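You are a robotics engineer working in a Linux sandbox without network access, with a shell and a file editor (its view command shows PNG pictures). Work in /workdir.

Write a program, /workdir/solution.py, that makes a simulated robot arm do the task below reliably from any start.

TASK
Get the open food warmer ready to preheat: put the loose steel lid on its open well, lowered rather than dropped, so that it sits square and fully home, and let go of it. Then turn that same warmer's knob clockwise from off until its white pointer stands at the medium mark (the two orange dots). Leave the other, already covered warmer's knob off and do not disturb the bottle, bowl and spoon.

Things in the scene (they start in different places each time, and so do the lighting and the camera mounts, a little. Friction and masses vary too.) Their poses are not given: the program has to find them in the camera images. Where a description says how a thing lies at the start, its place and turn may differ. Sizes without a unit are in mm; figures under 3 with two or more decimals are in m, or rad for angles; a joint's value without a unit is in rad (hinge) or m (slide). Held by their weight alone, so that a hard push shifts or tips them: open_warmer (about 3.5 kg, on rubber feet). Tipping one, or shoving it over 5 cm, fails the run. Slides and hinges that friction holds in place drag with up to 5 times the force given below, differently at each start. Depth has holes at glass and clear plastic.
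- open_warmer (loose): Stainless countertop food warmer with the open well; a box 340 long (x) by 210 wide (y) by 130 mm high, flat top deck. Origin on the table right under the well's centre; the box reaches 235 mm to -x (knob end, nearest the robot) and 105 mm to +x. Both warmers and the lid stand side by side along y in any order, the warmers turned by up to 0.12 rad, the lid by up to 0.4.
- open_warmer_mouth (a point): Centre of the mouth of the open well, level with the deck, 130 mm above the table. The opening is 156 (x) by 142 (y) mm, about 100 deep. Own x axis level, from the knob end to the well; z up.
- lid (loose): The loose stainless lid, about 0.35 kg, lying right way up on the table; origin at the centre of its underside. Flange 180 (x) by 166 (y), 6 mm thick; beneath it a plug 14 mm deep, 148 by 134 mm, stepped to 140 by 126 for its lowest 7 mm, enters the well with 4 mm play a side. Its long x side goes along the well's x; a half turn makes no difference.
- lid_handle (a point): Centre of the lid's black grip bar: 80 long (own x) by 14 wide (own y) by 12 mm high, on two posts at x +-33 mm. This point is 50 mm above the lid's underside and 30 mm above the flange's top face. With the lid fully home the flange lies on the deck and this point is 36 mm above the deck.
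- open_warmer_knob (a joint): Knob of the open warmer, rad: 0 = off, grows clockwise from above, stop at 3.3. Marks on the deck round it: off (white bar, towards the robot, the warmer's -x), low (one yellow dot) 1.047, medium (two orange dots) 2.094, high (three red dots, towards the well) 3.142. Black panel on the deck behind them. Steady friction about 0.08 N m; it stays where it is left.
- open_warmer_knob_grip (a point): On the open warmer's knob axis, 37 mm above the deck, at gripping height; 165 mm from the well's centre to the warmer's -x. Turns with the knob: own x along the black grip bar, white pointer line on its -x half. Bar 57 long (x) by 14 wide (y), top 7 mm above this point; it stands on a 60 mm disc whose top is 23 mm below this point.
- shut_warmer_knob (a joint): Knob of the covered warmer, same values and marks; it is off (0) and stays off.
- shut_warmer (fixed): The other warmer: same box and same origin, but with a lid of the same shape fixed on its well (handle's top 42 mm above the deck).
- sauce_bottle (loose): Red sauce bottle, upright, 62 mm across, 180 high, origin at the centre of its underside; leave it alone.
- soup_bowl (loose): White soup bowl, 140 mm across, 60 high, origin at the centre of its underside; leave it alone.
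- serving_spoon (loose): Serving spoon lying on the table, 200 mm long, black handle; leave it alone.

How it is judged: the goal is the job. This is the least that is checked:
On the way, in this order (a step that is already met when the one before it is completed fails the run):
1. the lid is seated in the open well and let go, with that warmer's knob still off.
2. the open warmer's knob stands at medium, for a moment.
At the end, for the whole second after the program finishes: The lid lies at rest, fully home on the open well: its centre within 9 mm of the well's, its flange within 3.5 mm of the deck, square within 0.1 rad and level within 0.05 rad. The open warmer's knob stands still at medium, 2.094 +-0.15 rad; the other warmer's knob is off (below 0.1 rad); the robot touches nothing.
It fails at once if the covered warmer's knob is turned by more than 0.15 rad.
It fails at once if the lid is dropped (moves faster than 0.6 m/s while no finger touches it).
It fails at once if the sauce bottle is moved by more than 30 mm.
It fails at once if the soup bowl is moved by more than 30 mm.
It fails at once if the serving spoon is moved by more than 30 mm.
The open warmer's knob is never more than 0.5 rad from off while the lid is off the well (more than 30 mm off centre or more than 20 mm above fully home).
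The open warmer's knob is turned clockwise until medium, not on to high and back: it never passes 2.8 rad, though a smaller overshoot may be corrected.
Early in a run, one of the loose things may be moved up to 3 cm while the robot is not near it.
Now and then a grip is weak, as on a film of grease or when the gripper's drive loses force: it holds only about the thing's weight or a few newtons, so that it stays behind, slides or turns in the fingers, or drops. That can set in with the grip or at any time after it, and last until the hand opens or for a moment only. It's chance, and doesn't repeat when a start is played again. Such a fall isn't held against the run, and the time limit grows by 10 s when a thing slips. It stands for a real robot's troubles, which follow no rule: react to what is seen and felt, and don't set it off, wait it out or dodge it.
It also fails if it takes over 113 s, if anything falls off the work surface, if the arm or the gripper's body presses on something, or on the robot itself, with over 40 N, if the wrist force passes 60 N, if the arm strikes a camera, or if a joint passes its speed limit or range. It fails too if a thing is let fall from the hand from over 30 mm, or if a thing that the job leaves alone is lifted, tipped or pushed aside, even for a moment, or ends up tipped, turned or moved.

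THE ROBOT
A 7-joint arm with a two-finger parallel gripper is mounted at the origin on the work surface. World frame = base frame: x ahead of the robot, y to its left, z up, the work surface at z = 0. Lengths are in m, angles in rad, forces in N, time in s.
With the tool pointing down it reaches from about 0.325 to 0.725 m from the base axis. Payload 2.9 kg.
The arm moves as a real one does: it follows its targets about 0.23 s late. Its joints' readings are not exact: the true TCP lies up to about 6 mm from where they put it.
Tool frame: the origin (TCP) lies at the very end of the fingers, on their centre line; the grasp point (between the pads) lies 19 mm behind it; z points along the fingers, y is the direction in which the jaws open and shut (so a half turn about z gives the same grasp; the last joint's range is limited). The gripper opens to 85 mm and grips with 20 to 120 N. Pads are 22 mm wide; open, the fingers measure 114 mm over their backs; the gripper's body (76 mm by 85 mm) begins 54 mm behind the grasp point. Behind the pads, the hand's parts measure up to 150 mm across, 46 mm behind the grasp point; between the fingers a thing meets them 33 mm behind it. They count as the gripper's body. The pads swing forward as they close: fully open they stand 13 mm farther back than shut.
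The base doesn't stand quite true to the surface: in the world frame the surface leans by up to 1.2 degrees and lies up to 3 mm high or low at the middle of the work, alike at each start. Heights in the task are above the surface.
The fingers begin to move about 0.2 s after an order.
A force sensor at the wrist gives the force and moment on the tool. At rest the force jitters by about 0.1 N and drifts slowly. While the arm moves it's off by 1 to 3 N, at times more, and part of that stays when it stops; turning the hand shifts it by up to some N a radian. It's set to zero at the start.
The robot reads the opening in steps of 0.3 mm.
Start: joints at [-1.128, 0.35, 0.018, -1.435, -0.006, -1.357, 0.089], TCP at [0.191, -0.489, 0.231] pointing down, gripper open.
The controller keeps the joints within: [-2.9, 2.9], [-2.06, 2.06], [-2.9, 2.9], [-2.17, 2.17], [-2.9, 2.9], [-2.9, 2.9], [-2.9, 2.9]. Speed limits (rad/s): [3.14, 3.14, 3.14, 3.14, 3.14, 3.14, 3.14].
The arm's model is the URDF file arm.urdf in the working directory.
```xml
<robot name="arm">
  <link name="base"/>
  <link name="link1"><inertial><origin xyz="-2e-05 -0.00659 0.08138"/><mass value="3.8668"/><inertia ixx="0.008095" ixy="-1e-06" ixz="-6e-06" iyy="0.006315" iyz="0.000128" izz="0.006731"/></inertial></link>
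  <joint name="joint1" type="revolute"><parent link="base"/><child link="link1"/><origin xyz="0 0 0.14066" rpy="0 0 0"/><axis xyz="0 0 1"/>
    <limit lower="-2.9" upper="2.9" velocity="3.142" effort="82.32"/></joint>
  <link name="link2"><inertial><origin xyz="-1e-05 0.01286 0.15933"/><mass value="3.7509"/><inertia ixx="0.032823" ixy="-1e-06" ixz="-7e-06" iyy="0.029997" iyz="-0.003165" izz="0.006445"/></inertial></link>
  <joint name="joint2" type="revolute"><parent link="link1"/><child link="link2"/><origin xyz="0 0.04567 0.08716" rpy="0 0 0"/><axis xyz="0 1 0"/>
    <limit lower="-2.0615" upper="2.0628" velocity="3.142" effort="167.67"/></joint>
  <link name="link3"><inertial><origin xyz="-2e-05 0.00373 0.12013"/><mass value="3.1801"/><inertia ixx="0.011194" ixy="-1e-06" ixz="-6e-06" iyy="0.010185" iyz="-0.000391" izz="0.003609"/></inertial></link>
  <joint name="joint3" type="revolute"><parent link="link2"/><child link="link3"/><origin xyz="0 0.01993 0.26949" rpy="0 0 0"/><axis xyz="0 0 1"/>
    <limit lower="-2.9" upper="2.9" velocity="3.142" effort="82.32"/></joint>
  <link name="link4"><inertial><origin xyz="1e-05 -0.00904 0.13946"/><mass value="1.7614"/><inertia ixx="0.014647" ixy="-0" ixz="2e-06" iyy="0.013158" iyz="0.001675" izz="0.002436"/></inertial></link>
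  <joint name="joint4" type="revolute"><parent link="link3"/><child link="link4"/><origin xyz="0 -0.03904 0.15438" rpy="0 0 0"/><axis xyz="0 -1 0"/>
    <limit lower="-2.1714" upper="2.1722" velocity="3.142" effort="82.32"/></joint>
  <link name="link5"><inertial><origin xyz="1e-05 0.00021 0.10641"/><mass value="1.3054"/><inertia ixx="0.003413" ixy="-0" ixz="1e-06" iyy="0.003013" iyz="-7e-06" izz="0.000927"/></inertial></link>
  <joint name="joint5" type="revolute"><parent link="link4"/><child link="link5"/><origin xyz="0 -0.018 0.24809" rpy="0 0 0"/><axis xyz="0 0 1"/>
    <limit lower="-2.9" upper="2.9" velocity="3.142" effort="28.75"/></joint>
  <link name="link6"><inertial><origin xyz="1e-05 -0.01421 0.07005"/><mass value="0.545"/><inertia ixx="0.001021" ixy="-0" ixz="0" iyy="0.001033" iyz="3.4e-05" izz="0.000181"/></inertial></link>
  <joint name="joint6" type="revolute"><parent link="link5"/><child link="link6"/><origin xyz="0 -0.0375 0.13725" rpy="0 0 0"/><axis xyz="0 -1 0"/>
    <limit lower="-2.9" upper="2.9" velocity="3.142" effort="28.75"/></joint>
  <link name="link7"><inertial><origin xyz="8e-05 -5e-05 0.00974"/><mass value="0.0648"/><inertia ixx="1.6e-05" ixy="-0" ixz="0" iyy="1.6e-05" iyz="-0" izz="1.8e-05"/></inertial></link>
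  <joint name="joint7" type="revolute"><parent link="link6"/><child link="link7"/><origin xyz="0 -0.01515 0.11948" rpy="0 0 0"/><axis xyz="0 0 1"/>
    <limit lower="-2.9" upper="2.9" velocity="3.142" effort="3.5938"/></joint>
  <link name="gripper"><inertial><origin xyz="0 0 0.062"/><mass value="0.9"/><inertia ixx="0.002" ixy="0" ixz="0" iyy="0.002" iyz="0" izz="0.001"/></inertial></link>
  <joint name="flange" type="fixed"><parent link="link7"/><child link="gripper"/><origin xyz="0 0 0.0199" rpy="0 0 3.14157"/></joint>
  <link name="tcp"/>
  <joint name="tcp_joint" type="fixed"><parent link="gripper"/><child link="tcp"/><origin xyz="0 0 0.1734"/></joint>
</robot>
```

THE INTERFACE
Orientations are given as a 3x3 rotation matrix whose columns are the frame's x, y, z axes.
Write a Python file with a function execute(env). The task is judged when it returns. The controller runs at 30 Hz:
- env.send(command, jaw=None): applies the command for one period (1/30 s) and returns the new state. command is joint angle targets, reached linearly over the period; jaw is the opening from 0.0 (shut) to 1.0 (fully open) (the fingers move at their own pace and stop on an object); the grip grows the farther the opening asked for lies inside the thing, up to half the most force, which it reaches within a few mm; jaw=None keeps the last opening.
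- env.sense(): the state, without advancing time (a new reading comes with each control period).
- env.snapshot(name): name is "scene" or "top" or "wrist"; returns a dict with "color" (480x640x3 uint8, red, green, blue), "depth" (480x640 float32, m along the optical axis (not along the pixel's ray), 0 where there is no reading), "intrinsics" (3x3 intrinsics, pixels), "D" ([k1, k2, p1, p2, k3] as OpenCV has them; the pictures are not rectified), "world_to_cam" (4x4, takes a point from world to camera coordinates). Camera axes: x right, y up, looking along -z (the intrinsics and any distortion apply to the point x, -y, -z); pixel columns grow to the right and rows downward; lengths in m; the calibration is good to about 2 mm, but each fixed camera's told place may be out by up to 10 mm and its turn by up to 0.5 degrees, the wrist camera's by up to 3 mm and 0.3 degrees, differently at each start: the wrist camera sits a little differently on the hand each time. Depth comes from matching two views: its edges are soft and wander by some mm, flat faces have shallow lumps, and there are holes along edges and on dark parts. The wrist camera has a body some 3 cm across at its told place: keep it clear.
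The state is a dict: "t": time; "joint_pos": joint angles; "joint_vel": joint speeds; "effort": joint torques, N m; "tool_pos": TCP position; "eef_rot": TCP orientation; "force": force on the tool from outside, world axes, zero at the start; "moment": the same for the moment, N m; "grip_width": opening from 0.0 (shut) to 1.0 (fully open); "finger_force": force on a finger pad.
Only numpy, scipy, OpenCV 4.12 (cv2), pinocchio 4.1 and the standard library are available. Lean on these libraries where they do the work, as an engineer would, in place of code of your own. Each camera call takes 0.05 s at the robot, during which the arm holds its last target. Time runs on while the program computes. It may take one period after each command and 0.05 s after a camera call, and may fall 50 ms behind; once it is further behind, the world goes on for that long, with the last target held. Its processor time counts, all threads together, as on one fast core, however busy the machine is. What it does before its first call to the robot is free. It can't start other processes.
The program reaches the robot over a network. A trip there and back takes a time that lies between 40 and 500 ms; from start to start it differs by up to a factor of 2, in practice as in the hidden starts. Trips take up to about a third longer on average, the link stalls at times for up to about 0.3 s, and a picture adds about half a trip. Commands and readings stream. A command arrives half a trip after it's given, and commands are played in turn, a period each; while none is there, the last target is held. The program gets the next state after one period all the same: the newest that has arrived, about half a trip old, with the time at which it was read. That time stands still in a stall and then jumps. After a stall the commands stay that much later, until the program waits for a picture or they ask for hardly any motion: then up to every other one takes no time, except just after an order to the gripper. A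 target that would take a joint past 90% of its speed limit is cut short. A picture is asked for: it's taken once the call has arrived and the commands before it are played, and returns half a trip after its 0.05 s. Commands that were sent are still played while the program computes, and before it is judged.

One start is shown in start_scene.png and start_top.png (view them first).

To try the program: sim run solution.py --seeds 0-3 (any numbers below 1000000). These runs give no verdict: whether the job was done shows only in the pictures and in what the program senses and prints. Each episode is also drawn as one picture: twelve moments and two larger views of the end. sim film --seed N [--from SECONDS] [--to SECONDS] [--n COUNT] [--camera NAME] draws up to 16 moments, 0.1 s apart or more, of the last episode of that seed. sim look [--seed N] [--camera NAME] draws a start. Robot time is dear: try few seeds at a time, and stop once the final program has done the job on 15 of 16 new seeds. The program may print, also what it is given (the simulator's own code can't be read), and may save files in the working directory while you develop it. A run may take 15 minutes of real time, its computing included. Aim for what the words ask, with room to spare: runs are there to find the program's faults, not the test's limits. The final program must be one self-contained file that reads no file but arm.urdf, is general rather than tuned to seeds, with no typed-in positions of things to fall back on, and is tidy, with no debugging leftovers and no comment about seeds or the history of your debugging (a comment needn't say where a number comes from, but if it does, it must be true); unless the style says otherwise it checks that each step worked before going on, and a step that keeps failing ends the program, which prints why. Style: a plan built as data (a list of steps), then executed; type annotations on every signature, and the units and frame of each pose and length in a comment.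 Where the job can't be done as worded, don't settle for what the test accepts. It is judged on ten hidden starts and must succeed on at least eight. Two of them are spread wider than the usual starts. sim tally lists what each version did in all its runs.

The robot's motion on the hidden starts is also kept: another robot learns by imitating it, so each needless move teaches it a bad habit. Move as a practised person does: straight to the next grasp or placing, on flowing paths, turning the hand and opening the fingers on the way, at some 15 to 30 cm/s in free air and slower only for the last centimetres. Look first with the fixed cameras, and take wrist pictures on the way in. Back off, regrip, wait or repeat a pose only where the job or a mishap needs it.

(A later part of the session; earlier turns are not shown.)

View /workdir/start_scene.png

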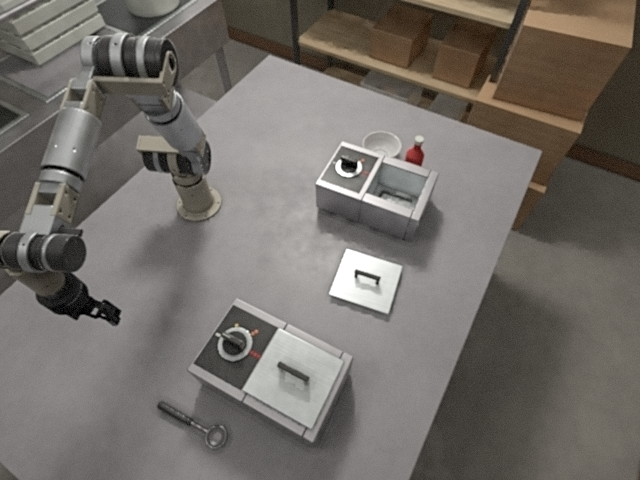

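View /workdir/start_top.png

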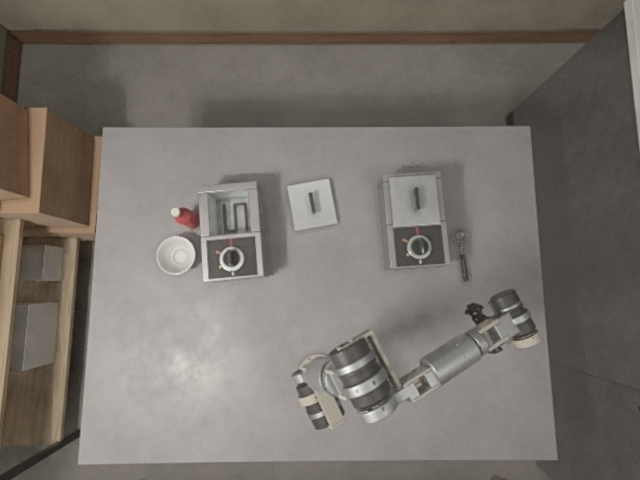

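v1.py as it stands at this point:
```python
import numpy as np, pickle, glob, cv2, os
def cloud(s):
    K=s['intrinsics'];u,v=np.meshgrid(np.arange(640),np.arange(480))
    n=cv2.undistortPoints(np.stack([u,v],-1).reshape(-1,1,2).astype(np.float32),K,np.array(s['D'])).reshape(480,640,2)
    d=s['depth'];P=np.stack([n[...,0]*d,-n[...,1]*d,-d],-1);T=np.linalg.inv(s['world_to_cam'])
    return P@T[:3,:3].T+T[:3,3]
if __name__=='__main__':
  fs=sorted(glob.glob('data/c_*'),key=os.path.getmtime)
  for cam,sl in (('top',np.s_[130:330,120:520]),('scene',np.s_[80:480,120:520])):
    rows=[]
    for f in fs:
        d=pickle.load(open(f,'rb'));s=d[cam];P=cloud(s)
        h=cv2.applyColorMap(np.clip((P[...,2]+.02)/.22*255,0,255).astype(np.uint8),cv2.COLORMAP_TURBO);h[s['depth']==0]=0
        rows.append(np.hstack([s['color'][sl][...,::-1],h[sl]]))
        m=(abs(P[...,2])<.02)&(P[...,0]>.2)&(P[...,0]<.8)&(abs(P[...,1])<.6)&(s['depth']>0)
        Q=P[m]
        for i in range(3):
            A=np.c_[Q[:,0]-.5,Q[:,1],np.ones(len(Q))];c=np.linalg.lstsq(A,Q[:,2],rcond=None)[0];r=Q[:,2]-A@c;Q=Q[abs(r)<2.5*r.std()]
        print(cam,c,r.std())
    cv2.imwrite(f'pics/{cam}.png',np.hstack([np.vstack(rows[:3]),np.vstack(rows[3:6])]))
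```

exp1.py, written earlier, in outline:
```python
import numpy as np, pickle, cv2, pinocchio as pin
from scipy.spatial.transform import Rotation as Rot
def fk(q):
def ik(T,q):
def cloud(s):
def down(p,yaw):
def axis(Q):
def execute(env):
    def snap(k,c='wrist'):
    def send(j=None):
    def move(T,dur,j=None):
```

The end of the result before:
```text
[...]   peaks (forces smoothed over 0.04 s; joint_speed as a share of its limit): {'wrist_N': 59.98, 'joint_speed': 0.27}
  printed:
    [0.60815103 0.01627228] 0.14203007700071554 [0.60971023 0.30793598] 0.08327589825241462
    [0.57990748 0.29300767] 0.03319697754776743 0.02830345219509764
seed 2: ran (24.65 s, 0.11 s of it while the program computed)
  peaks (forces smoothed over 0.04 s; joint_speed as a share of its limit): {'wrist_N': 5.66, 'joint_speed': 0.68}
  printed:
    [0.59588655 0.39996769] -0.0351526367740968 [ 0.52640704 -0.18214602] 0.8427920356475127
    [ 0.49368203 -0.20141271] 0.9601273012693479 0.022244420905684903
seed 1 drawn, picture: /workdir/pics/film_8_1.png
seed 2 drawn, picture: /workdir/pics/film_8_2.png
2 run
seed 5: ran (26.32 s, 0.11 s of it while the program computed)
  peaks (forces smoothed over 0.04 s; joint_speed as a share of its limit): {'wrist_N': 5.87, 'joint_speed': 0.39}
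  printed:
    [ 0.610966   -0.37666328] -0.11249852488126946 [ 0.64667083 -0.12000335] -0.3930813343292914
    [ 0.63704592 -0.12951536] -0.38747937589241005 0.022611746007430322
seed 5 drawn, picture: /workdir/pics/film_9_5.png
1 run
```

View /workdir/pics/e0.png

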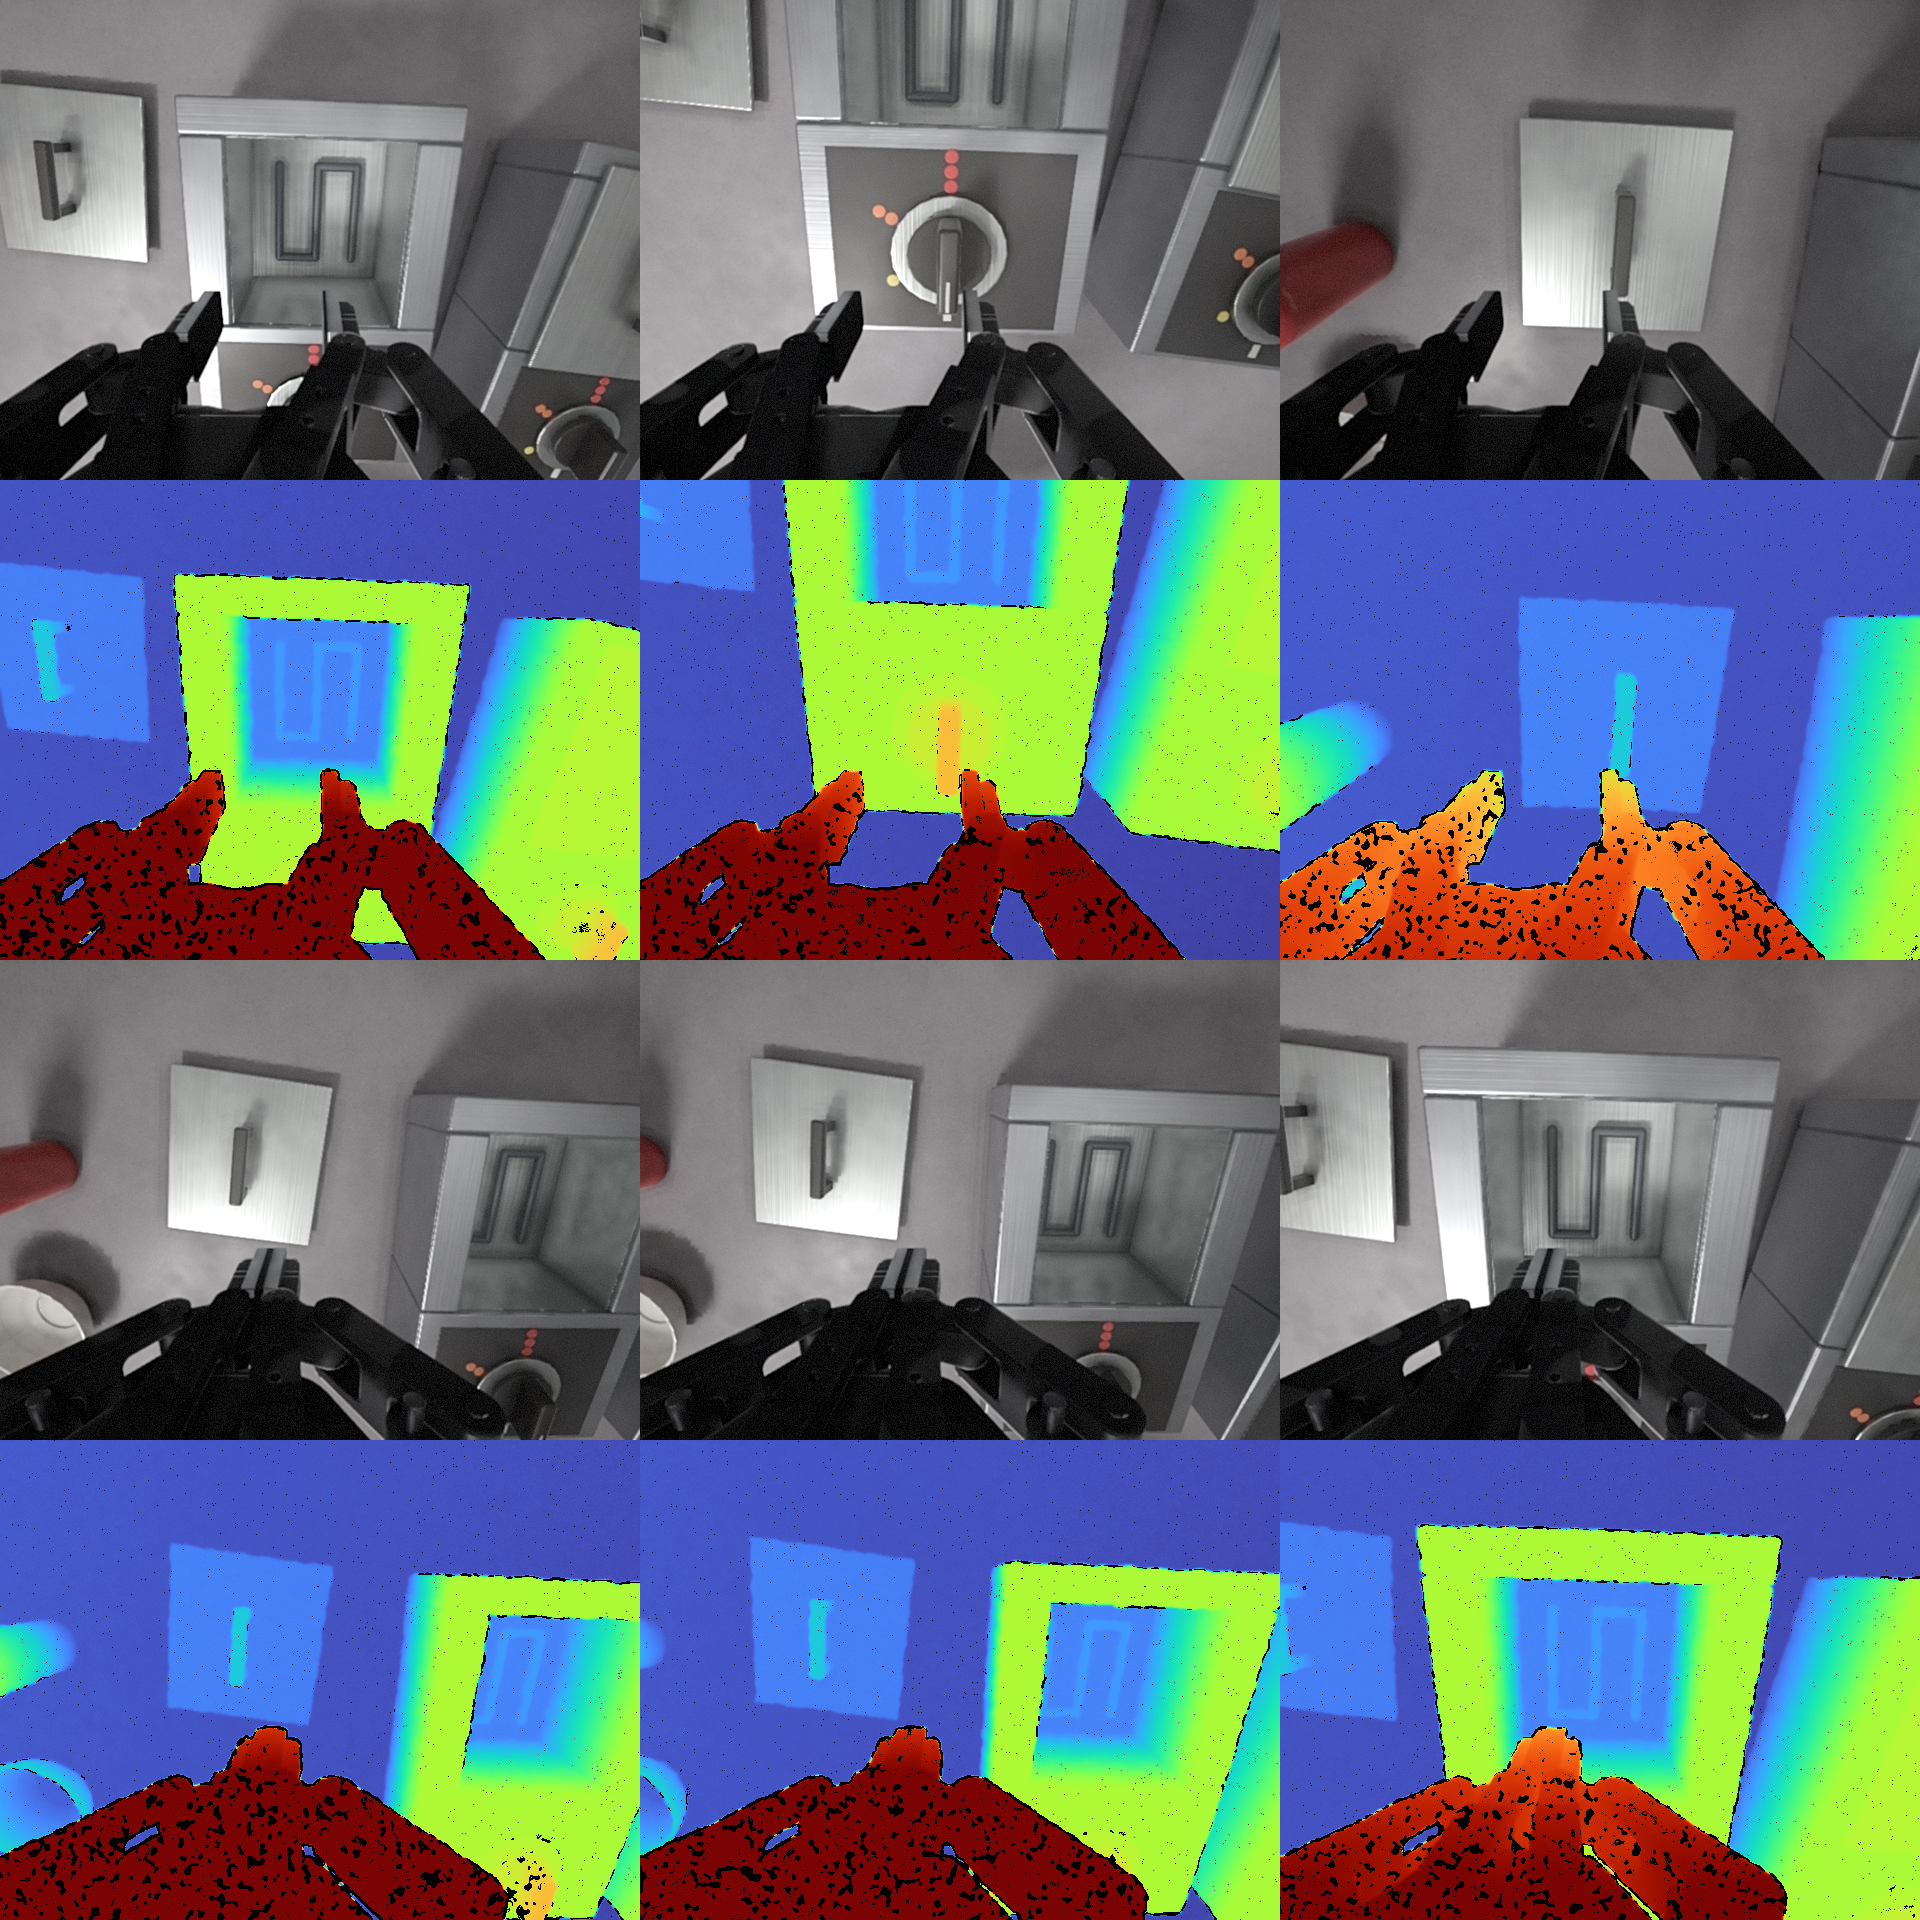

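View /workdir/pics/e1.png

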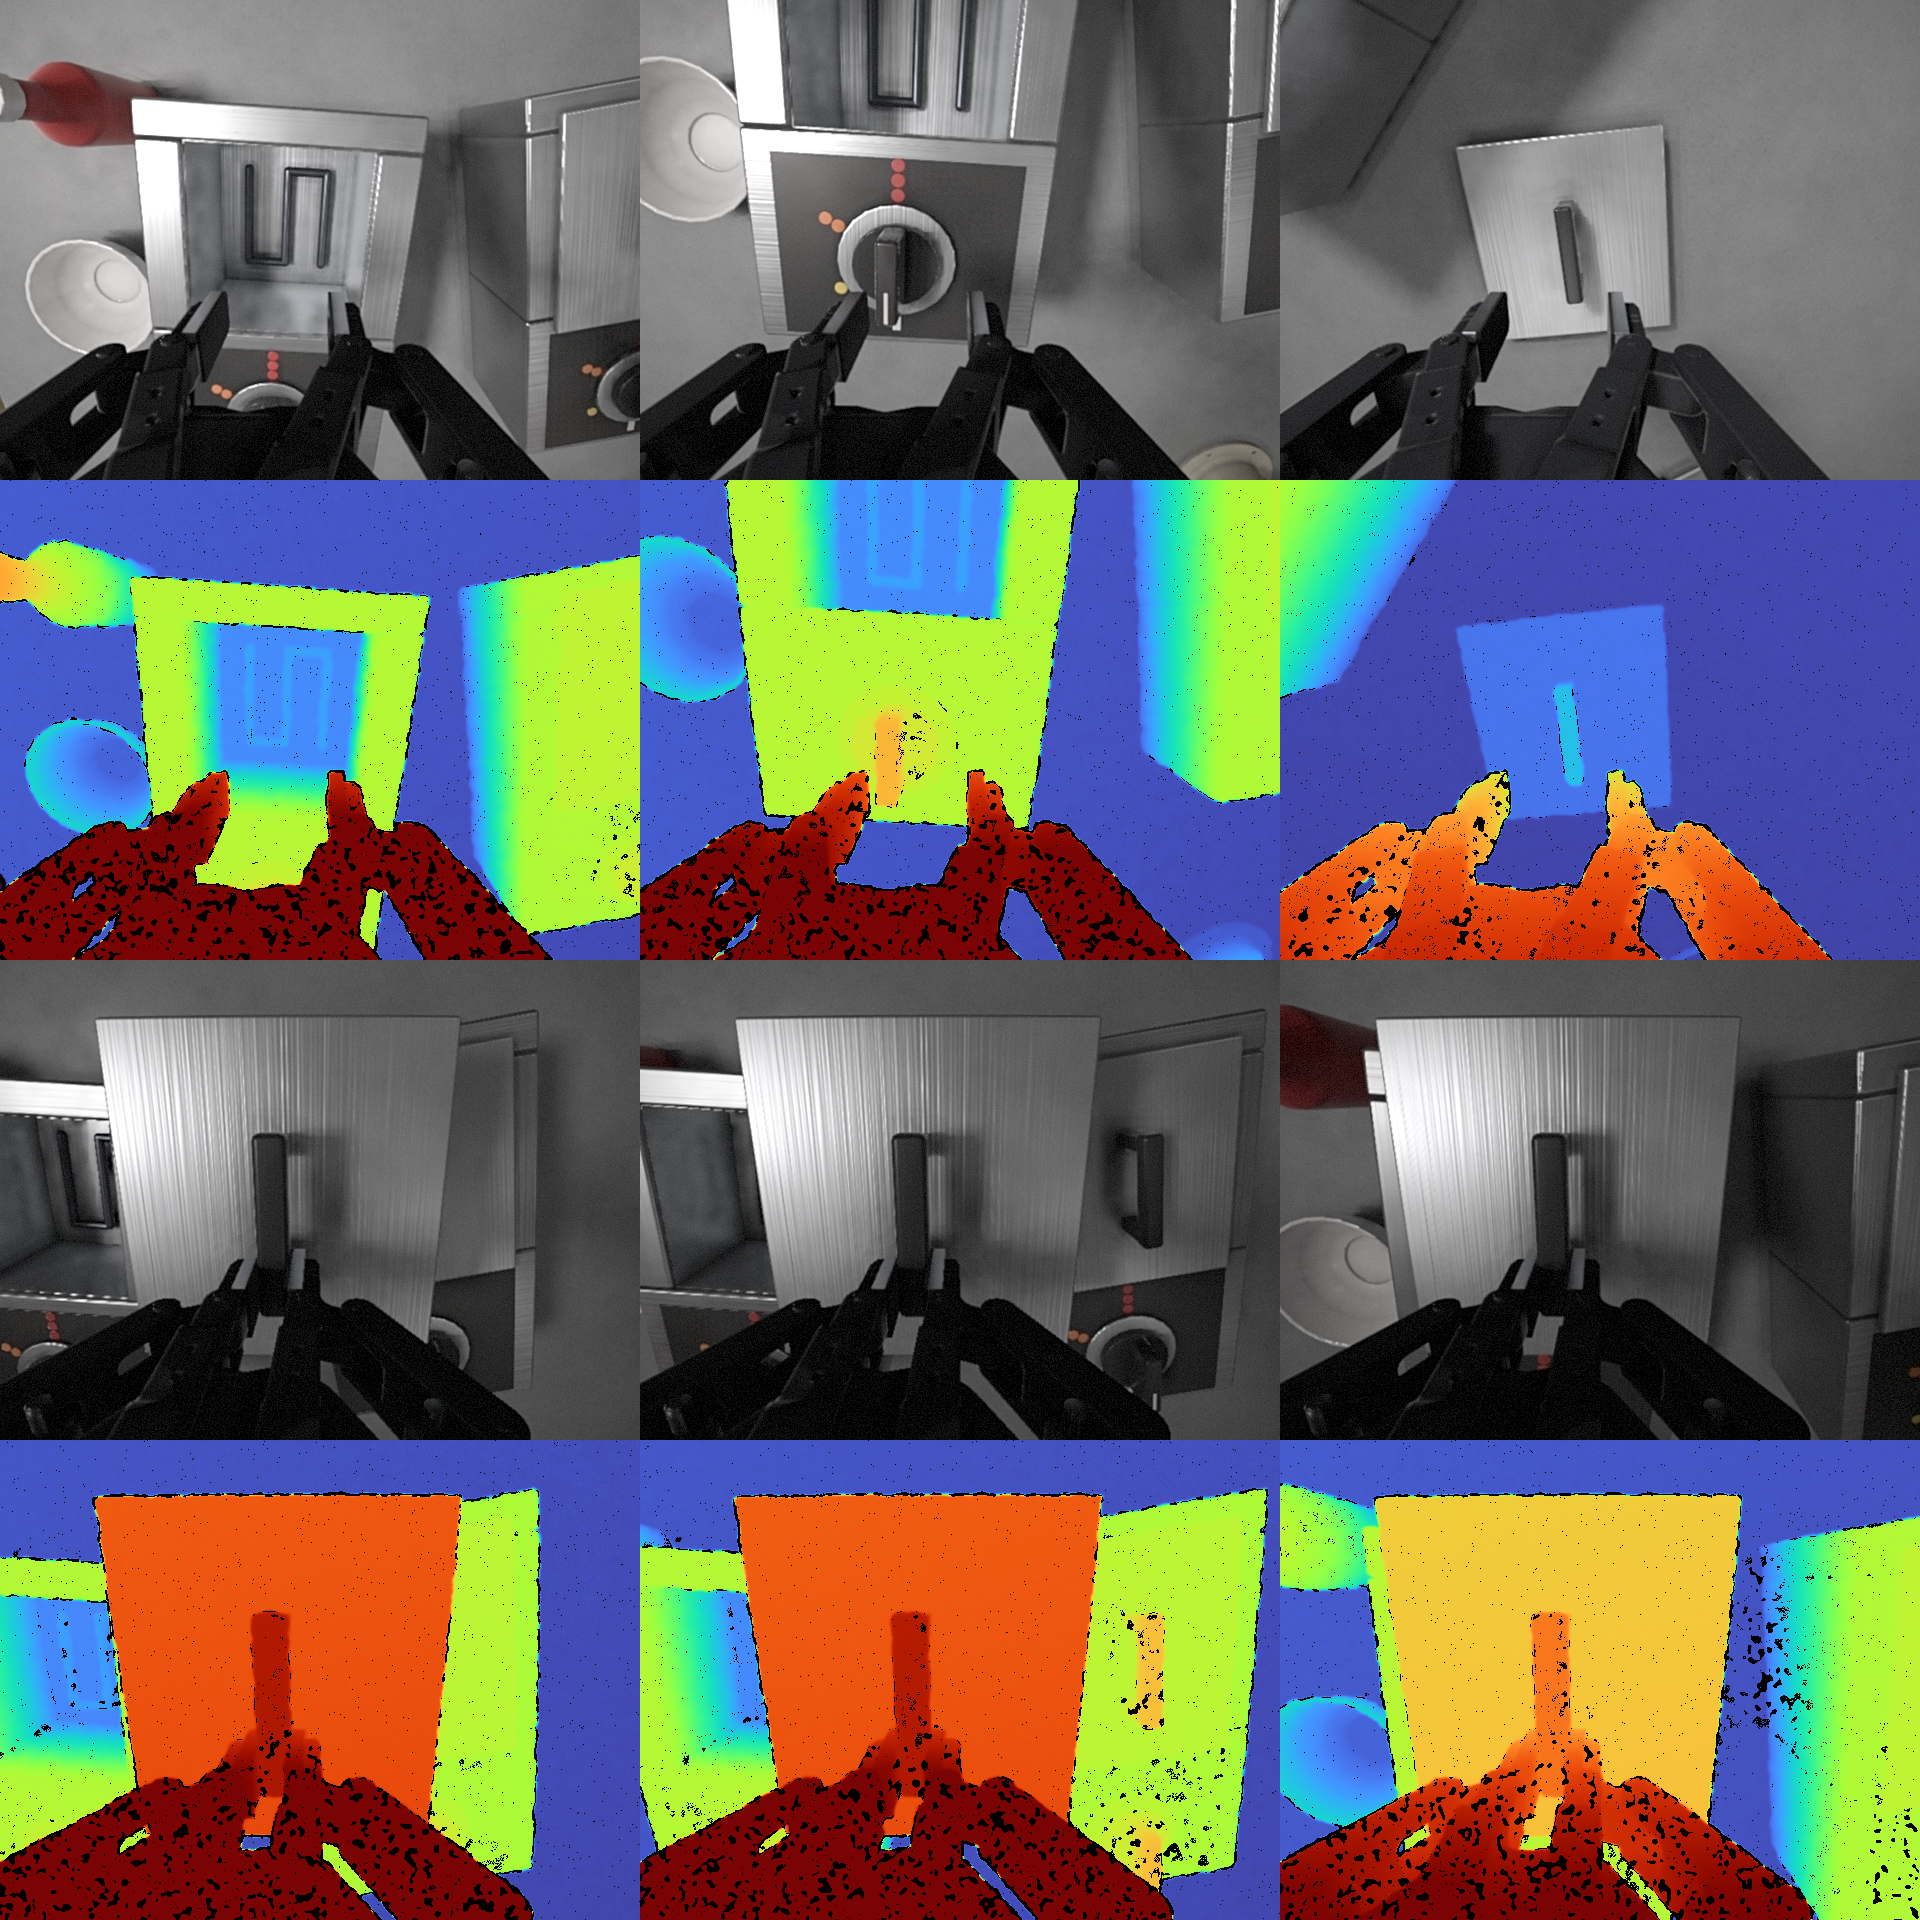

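```bash
cd /workdir; cat > v3.py <<'E'
from v1 import *
from exp1 import fk
np.set_printoptions(precision=4,suppress=True,linewidth=200)
ims=[]
for i,f in enumerate(sorted(glob.glob('data/e_*'),key=os.path.getmtime)):
    d=pickle.load(open(f,'rb'));L=d['log'];print(f)
    k=[n for n,l in enumerate(L) if l[1]==0.0][0]
    if i<2:
      for q,j,s in L[k-30:k+100:4]:print(round(s['t'],2),j,fk(q)[:3,3],s['tool_pos'],s['force'].round(1),s['moment'].round(2),round(s['grip_width']*85,1),round(s['finger_force'],1))
    for k in ('well_moving','well','knob','lid_moving','lid','grip','h20','h14','hover'):
        s=d[k];P=cloud(s);Q=P[(abs(P[...,2])<.014)&(s['depth']>0)]
        for _ in range(4):
            A=np.c_[Q[:,0]-.55,Q[:,1],np.ones(len(Q))];c=np.linalg.lstsq(A,Q[:,2],rcond=None)[0];r=Q[:,2]-A@c;Q=Q[abs(r)<2.5*r.std()]
        print(k,c,round(r.std(),5),(np.linalg.inv(fk(s['q']))@np.linalg.inv(s['world_to_cam']))[:3,3])
    ims.append(np.vstack([d['grip']['color'],d['lid_moving']['color']])[...,::-1])
cv2.imwrite('pics/g.png',np.hstack(ims))
E
python3 v3.py
```

View /workdir/pics/g.png

```text
data/e_113498209.pkl
11.32 None [0.593  0.2995 0.0889] [0.6054 0.3055 0.1318] [0.7 3.4 0.7] [ 0.02 -0.03  0.04] 46.7 0.0
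11.45 None [0.5882 0.2972 0.0717] [0.6018 0.3037 0.118 ] [ 0.9  1.4 -0. ] [ 0.02 -0.02  0.03] 46.7 0.0
11.58 None [0.5843 0.2952 0.0575] [0.5976 0.3016 0.1027] [0.3 2.2 0.3] [ 0.02 -0.03  0.05] 46.7 0.0
11.72 None [0.5816 0.2939 0.0476] [0.5929 0.2992 0.0861] [0.8 1.  0.3] [ 0.02 -0.02  0.05] 46.7 0.0
11.85 None [0.5803 0.2932 0.0426] [0.5887 0.2968 0.0715] [0.2 1.5 0.9] [ 0.01 -0.02  0.  ] 46.7 0.0
11.98 None [0.5799 0.293  0.0413] [0.5856 0.2949 0.0603] [-0.2  5.  22.7] [-0.19 -0.01  0.04] 46.7 15.2
12.12 None [0.5799 0.293  0.0413] [0.586  0.2948 0.0599] [-10.2   3.2  44.3] [-0.87  1.95 -0.22] 46.7 22.2
12.25 None [0.5799 0.293  0.0413] [0.5902 0.2939 0.0598] [-8.6  3.1 47.5] [-1.01  1.6  -0.17] 46.9 23.6
12.38 0.0 [0.5799 0.293  0.0413] [0.5902 0.2939 0.0598] [-10.2   2.5  52.6] [-1.24  1.85 -0.22] 46.9 26.2
12.53 0.0 [0.5799 0.293  0.0413] [0.5902 0.2939 0.0598] [-10.9   2.7  54.4] [-1.22  1.96 -0.23] 46.9 26.9
12.65 0.0 [0.5799 0.293  0.0413] [0.5902 0.2939 0.0598] [-11.1   3.   55. ] [-1.23  1.98 -0.24] 46.9 27.2
12.78 0.0 [0.5799 0.293  0.0413] [0.5932 0.2871 0.0614] [-11.7  -4.8  58.7] [-2.2   2.05 -0.22] 32.4 29.2
12.92 0.0 [0.5799 0.293  0.0413] [0.5971 0.2797 0.0624] [-9.1 -5.6 58.3] [-1.79  1.82 -0.11] 12.5 28.7
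13.06 0.0 [0.5799 0.293  0.0413] [0.5988 0.2774 0.0624] [-4.9 -9.6 55.1] [-2.45  0.82 -0.11] 0.5 37.8
13.18 0.0 [0.5799 0.293  0.0413] [0.5988 0.2773 0.0624] [-5.4 -8.6 55.6] [-2.26  0.95 -0.12] 0.5 38.2
13.32 0.0 [0.5799 0.293  0.0413] [0.5988 0.2773 0.0624] [-5.5 -8.5 55.7] [-2.27  0.93 -0.12] 0.5 38.2
13.46 0.0 [0.5799 0.293  0.0413] [0.5988 0.2773 0.0624] [-5.2 -8.6 55.7] [-2.29  0.93 -0.13] 0.5 38.2
13.58 0.0 [0.5799 0.293  0.0413] [0.5988 0.2773 0.0624] [-5.5 -8.8 55.7] [-2.28  0.93 -0.12] 0.5 38.2
14.04 None [0.5799 0.293  0.0418] [0.5988 0.2773 0.0624] [-5.3 -8.7 55.7] [-2.29  0.94 -0.12] 0.5 38.2
14.18 None [0.5799 0.293  0.0471] [0.5988 0.2773 0.0624] [-5.2 -8.7 55.8] [-2.31  0.94 -0.12] 0.5 38.2
14.31 None [0.5799 0.293  0.0607] [0.5988 0.2773 0.0624] [-5.2 -8.5 55.7] [-2.29  0.93 -0.11] 0.5 38.2
14.44 None [0.5799 0.293  0.083 ] [0.5988 0.2773 0.0625] [-3.9 -8.4 49. ] [-2.23  0.65 -0.1 ] 0.5 35.1
14.57 None [0.5799 0.293  0.1121] [0.5984 0.2774 0.0628] [ 4.  -2.7 27.1] [-1.2  -0.62  0.01] 0.0 13.2
14.71 None [0.5799 0.293  0.1448] [0.5872 0.2792 0.0633] [ 3.  -0.4  0.2] [-0.18 -0.17  0.04] -0.0 0.0
14.84 None [0.5799 0.293  0.1769] [0.5784 0.2881 0.0793] [-0.5  4.3  0.1] [0.17 0.08 0.04] 0.0 0.0
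14.98 None [0.5799 0.293  0.2046] [0.5812 0.2869 0.1089] [0.9 0.8 0.4] [-0.01 -0.01  0.05] 0.0 0.0
15.11 None [0.5799 0.293  0.2248] [0.5821 0.2866 0.138 ] [0.6 0.6 0.2] [ 0.01 -0.02  0.03] 0.0 0.0
15.24 None [0.5799 0.293  0.2362] [0.5818 0.2882 0.1684] [ 0.8  1.8 -0.3] [ 0.03 -0.    0.04] 0.0 0.0
15.38 None [0.5799 0.293  0.2398] [0.5818 0.2887 0.1949] [ 1.6  0.6 -0.3] [ 0.01 -0.01  0.03] 0.0 0.0
15.51 None [0.5799 0.293  0.24  ] [0.5817 0.2888 0.2146] [0.9 2.6 0.1] [0.03 0.01 0.02] 0.0 0.0
15.64 None [0.5799 0.293  0.24  ] [0.5812 0.2896 0.228 ] [ 0.1  1.6 -0.2] [ 0.02 -0.02  0.03] 0.0 0.0
15.78 None [0.5799 0.293  0.24  ] [0.5806 0.2913 0.2354] [ 0.5  1.9 -0.6] [0.03 0.   0.01] 0.0 0.0
15.91 None [0.5799 0.293  0.24  ] [0.5802 0.2922 0.2379] [ 0.3  2.1 -0.3] [ 0.03 -0.    0.04] 0.0 0.0
well_moving [0.0009 0.007  0.005 ] 0.0008 [ 0.0715  0.0194 -0.1434]
well [0.0009 0.0071 0.0051] 0.0008 [ 0.0756  0.0181 -0.1426]
knob [0.0009 0.0078 0.0044] 0.00074 [ 0.0768  0.0179 -0.1427]
lid_moving [0.002  0.0096 0.0053] 0.00071 [ 0.0757  0.0164 -0.1572]
lid [0.002  0.0095 0.0053] 0.0007 [ 0.0756  0.0181 -0.1426]
grip [0.0018 0.0096 0.005 ] 0.00064 [ 0.0881  0.0335 -0.1668]
h20 [0.0016 0.0088 0.0054] 0.00079 [ 0.0755  0.0178 -0.1426]
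h14 [0.0016 0.0083 0.0053] 0.0008 [ 0.0759  0.0192 -0.1426]
hover [0.0009 0.0069 0.005 ] 0.00076 [ 0.0751  0.0197 -0.1457]
data/e_87185115.pkl
11.37 None [ 0.508  -0.193   0.0855] [ 0.5221 -0.1847  0.1341] [-0.7  0.   0. ] [-0.01 -0.01 -0.01] 46.7 0.0
11.49 None [ 0.5028 -0.196   0.0674] [ 0.5186 -0.1868  0.1215] [-0.5  0.3 -0.3] [0.01 0.   0.01] 46.7 0.0
11.63 None [ 0.4985 -0.1985  0.0523] [ 0.5136 -0.1896  0.104 ] [-0.6  0.9 -0.5] [-0.   -0.02 -0.01] 46.7 0.0
11.77 None [ 0.4956 -0.2003  0.0419] [ 0.5087 -0.1926  0.0866] [-0.4  1.   0.7] [-0.01 -0.02 -0.  ] 46.7 0.0
11.9 None [ 0.4941 -0.2012  0.0366] [ 0.5037 -0.1955  0.0696] [-0.7  0.3  0.7] [-0.01 -0.01  0.01] 46.7 0.0
12.03 None [ 0.4937 -0.2014  0.0353] [ 0.4995 -0.198   0.0552] [-0.3  0.3 -0.2] [-0.02  0.01  0.  ] 46.7 0.0
12.17 None [ 0.4937 -0.2014  0.0352] [ 0.4965 -0.1998  0.0449] [-0.1  1.1 -1. ] [-0.01 -0.03  0.  ] 46.7 0.0
12.3 None [ 0.4937 -0.2014  0.0352] [ 0.4948 -0.2007  0.0391] [-0.2  0.5  0.1] [-0.01 -0.02  0.  ] 46.7 0.0
12.43 0.0 [ 0.4937 -0.2014  0.0352] [ 0.4942 -0.2011  0.0367] [-0.6  0.4  0.1] [-0.    0.01  0.01] 46.7 0.0
12.57 0.0 [ 0.4937 -0.2014  0.0352] [ 0.494  -0.2013  0.0358] [-0.3  0.4 -0.2] [ 0.   -0.01  0.02] 46.7 0.0
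12.7 0.0 [ 0.4937 -0.2014  0.0352] [ 0.4939 -0.2013  0.0355] [-0.5  0.1  0.3] [ 0.   -0.01 -0.01] 46.7 0.0
12.83 0.0 [ 0.4937 -0.2014  0.0352] [ 0.4948 -0.2017  0.0354] [2.5 0.2 0.2] [-0.07 -0.25 -0.01] 33.6 0.0
12.97 0.0 [ 0.4937 -0.2014  0.0352] [ 0.4948 -0.2018  0.0354] [-2.1  1.7  5.9] [-0.13 -0.25 -0.38] 13.8 21.8
13.1 0.0 [ 0.4937 -0.2014  0.0352] [ 0.4947 -0.2018  0.0356] [-0.5  0.8  5.5] [0.03 0.01 0.04] 12.5 61.1
13.23 0.0 [ 0.4937 -0.2014  0.0352] [ 0.4947 -0.2018  0.0356] [-0.5  0.9  5.3] [ 0.04 -0.01  0.04] 12.5 61.1
13.37 0.0 [ 0.4937 -0.2014  0.0352] [ 0.4947 -0.2018  0.0356] [-0.5  0.8  5.3] [ 0.05 -0.02  0.05] 12.5 61.1
13.5 0.0 [ 0.4937 -0.2014  0.0352] [ 0.4947 -0.2018  0.0356] [-0.4  0.7  5.3] [ 0.05 -0.01  0.05] 12.5 61.1
13.63 0.0 [ 0.4937 -0.2014  0.0352] [ 0.4947 -0.2018  0.0356] [-0.2  0.7  5.4] [ 0.05 -0.01  0.03] 12.5 61.1
14.11 None [ 0.4937 -0.2014  0.0358] [ 0.4947 -0.2018  0.0356] [0.3 0.6 4.2] [ 0.01 -0.1  -0.05] 12.5 61.2
14.24 None [ 0.4937 -0.2014  0.0413] [ 0.4947 -0.2018  0.0356] [1.  0.1 3.4] [-0.07 -0.26 -0.04] 12.5 61.1
14.38 None [ 0.4937 -0.2014  0.0553] [ 0.4943 -0.2017  0.0356] [ 1.2 -0.1  3.3] [-0.1  -0.29 -0.03] 12.5 61.1
14.51 None [ 0.4937 -0.2014  0.0782] [ 0.4928 -0.2012  0.0355] [ 1.2 -0.1  2.8] [-0.08 -0.34 -0.05] 12.5 61.1
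14.64 None [ 0.4937 -0.2014  0.1082] [ 0.4881 -0.1997  0.0379] [-0.5  1.3 -4.8] [-0.03 -0.07  0.01] 12.5 59.3
14.78 None [ 0.4937 -0.2014  0.1419] [ 0.4882 -0.2002  0.0536] [-1.6  0.7 -5. ] [-0.21  0.13 -0.  ] 12.5 58.7
14.91 None [ 0.4937 -0.2014  0.175 ] [ 0.4911 -0.2014  0.0773] [-1.1  0.6 -5. ] [-0.13  0.01 -0.  ] 12.5 58.8
15.04 None [ 0.4937 -0.2014  0.2035] [ 0.4915 -0.2014  0.1056] [-0.9  0.1 -4.8] [-0.07  0.04  0.  ] 12.5 58.8
15.18 None [ 0.4937 -0.2014  0.2244] [ 0.492  -0.2016  0.1374] [-1.2  1.5 -4.7] [-0.06  0.03 -0.  ] 12.5 58.8
15.3 None [ 0.4937 -0.2014  0.2361] [ 0.4923 -0.2018  0.1669] [-0.9  0.9 -3.8] [-0.07  0.04  0.  ] 12.5 58.8
15.43 None [ 0.4937 -0.2014  0.2398] [ 0.4923 -0.2018  0.1945] [-0.7  0.5 -3.8] [-0.07  0.03  0.01] 12.5 58.8
15.57 None [ 0.4937 -0.2014  0.24  ] [ 0.4922 -0.2018  0.2163] [-1.   0.9 -3.8] [-0.08  0.05  0.01] 12.5 58.8
15.71 None [ 0.4937 -0.2014  0.24  ] [ 0.4926 -0.2017  0.2293] [-0.3  0.6 -3.8] [-0.07  0.02  0.01] 12.5 58.8
15.84 None [ 0.4937 -0.2014  0.24  ] [ 0.493  -0.2016  0.2357] [-0.7  0.9 -4.2] [-0.08  0.05  0.01] 12.5 58.8
15.97 None [ 0.4937 -0.2014  0.24  ] [ 0.4932 -0.2015  0.2382] [-0.4  0.6 -4.5] [-0.09  0.03  0.  ] 12.5 58.8
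well_moving [0.0037 0.0069 0.0058] 0.0008 [ 0.0684  0.0203 -0.1449]
well [0.0036 0.0068 0.0058] 0.00079 [ 0.0755  0.0182 -0.1425]
knob [0.0031 0.0086 0.0052] 0.00074 [ 0.0774  0.0184 -0.1423]
lid_moving [0.003  0.0027 0.0028] 0.0007 [ 0.079   0.017  -0.1573]
lid [0.003  0.0027 0.0027] 0.00068 [ 0.0755  0.0182 -0.1427]
grip [0.0031 0.0029 0.0026] 0.00061 [ 0.0756  0.0193 -0.143 ]
h20 [0.0033 0.0054 0.0049] 0.00079 [ 0.0748  0.0193 -0.1441]
h14 [0.0034 0.006  0.0052] 0.00081 [ 0.0743  0.0175 -0.1425]
hover [0.0036 0.0068 0.0058] 0.00075 [ 0.0757  0.0185 -0.1432]
data/e_90565300.pkl
well_moving [-0.0005  0.0022  0.0019] 0.00079 [ 0.0751  0.0146 -0.1421]
well [-0.0006  0.0022  0.0019] 0.00078 [ 0.0756  0.0182 -0.1426]
knob [-0.0009  0.0025  0.0014] 0.00075 [ 0.0755  0.0207 -0.1421]
lid_moving [0.0014 0.0041 0.003 ] 0.00072 [ 0.0763  0.0177 -0.1571]
lid [0.0013 0.0041 0.003 ] 0.00071 [ 0.0755  0.0179 -0.1426]
grip [0.0014 0.004  0.0026] 0.00061 [ 0.0761  0.0174 -0.143 ]
h20 [0.0013 0.0037 0.0028] 0.00081 [ 0.0757  0.0179 -0.1426]
h14 [0.0007 0.0032 0.0025] 0.0008 [ 0.0751  0.0181 -0.1426]
hover [-0.0005  0.0021  0.0017] 0.00073 [ 0.075   0.0185 -0.1432]
```

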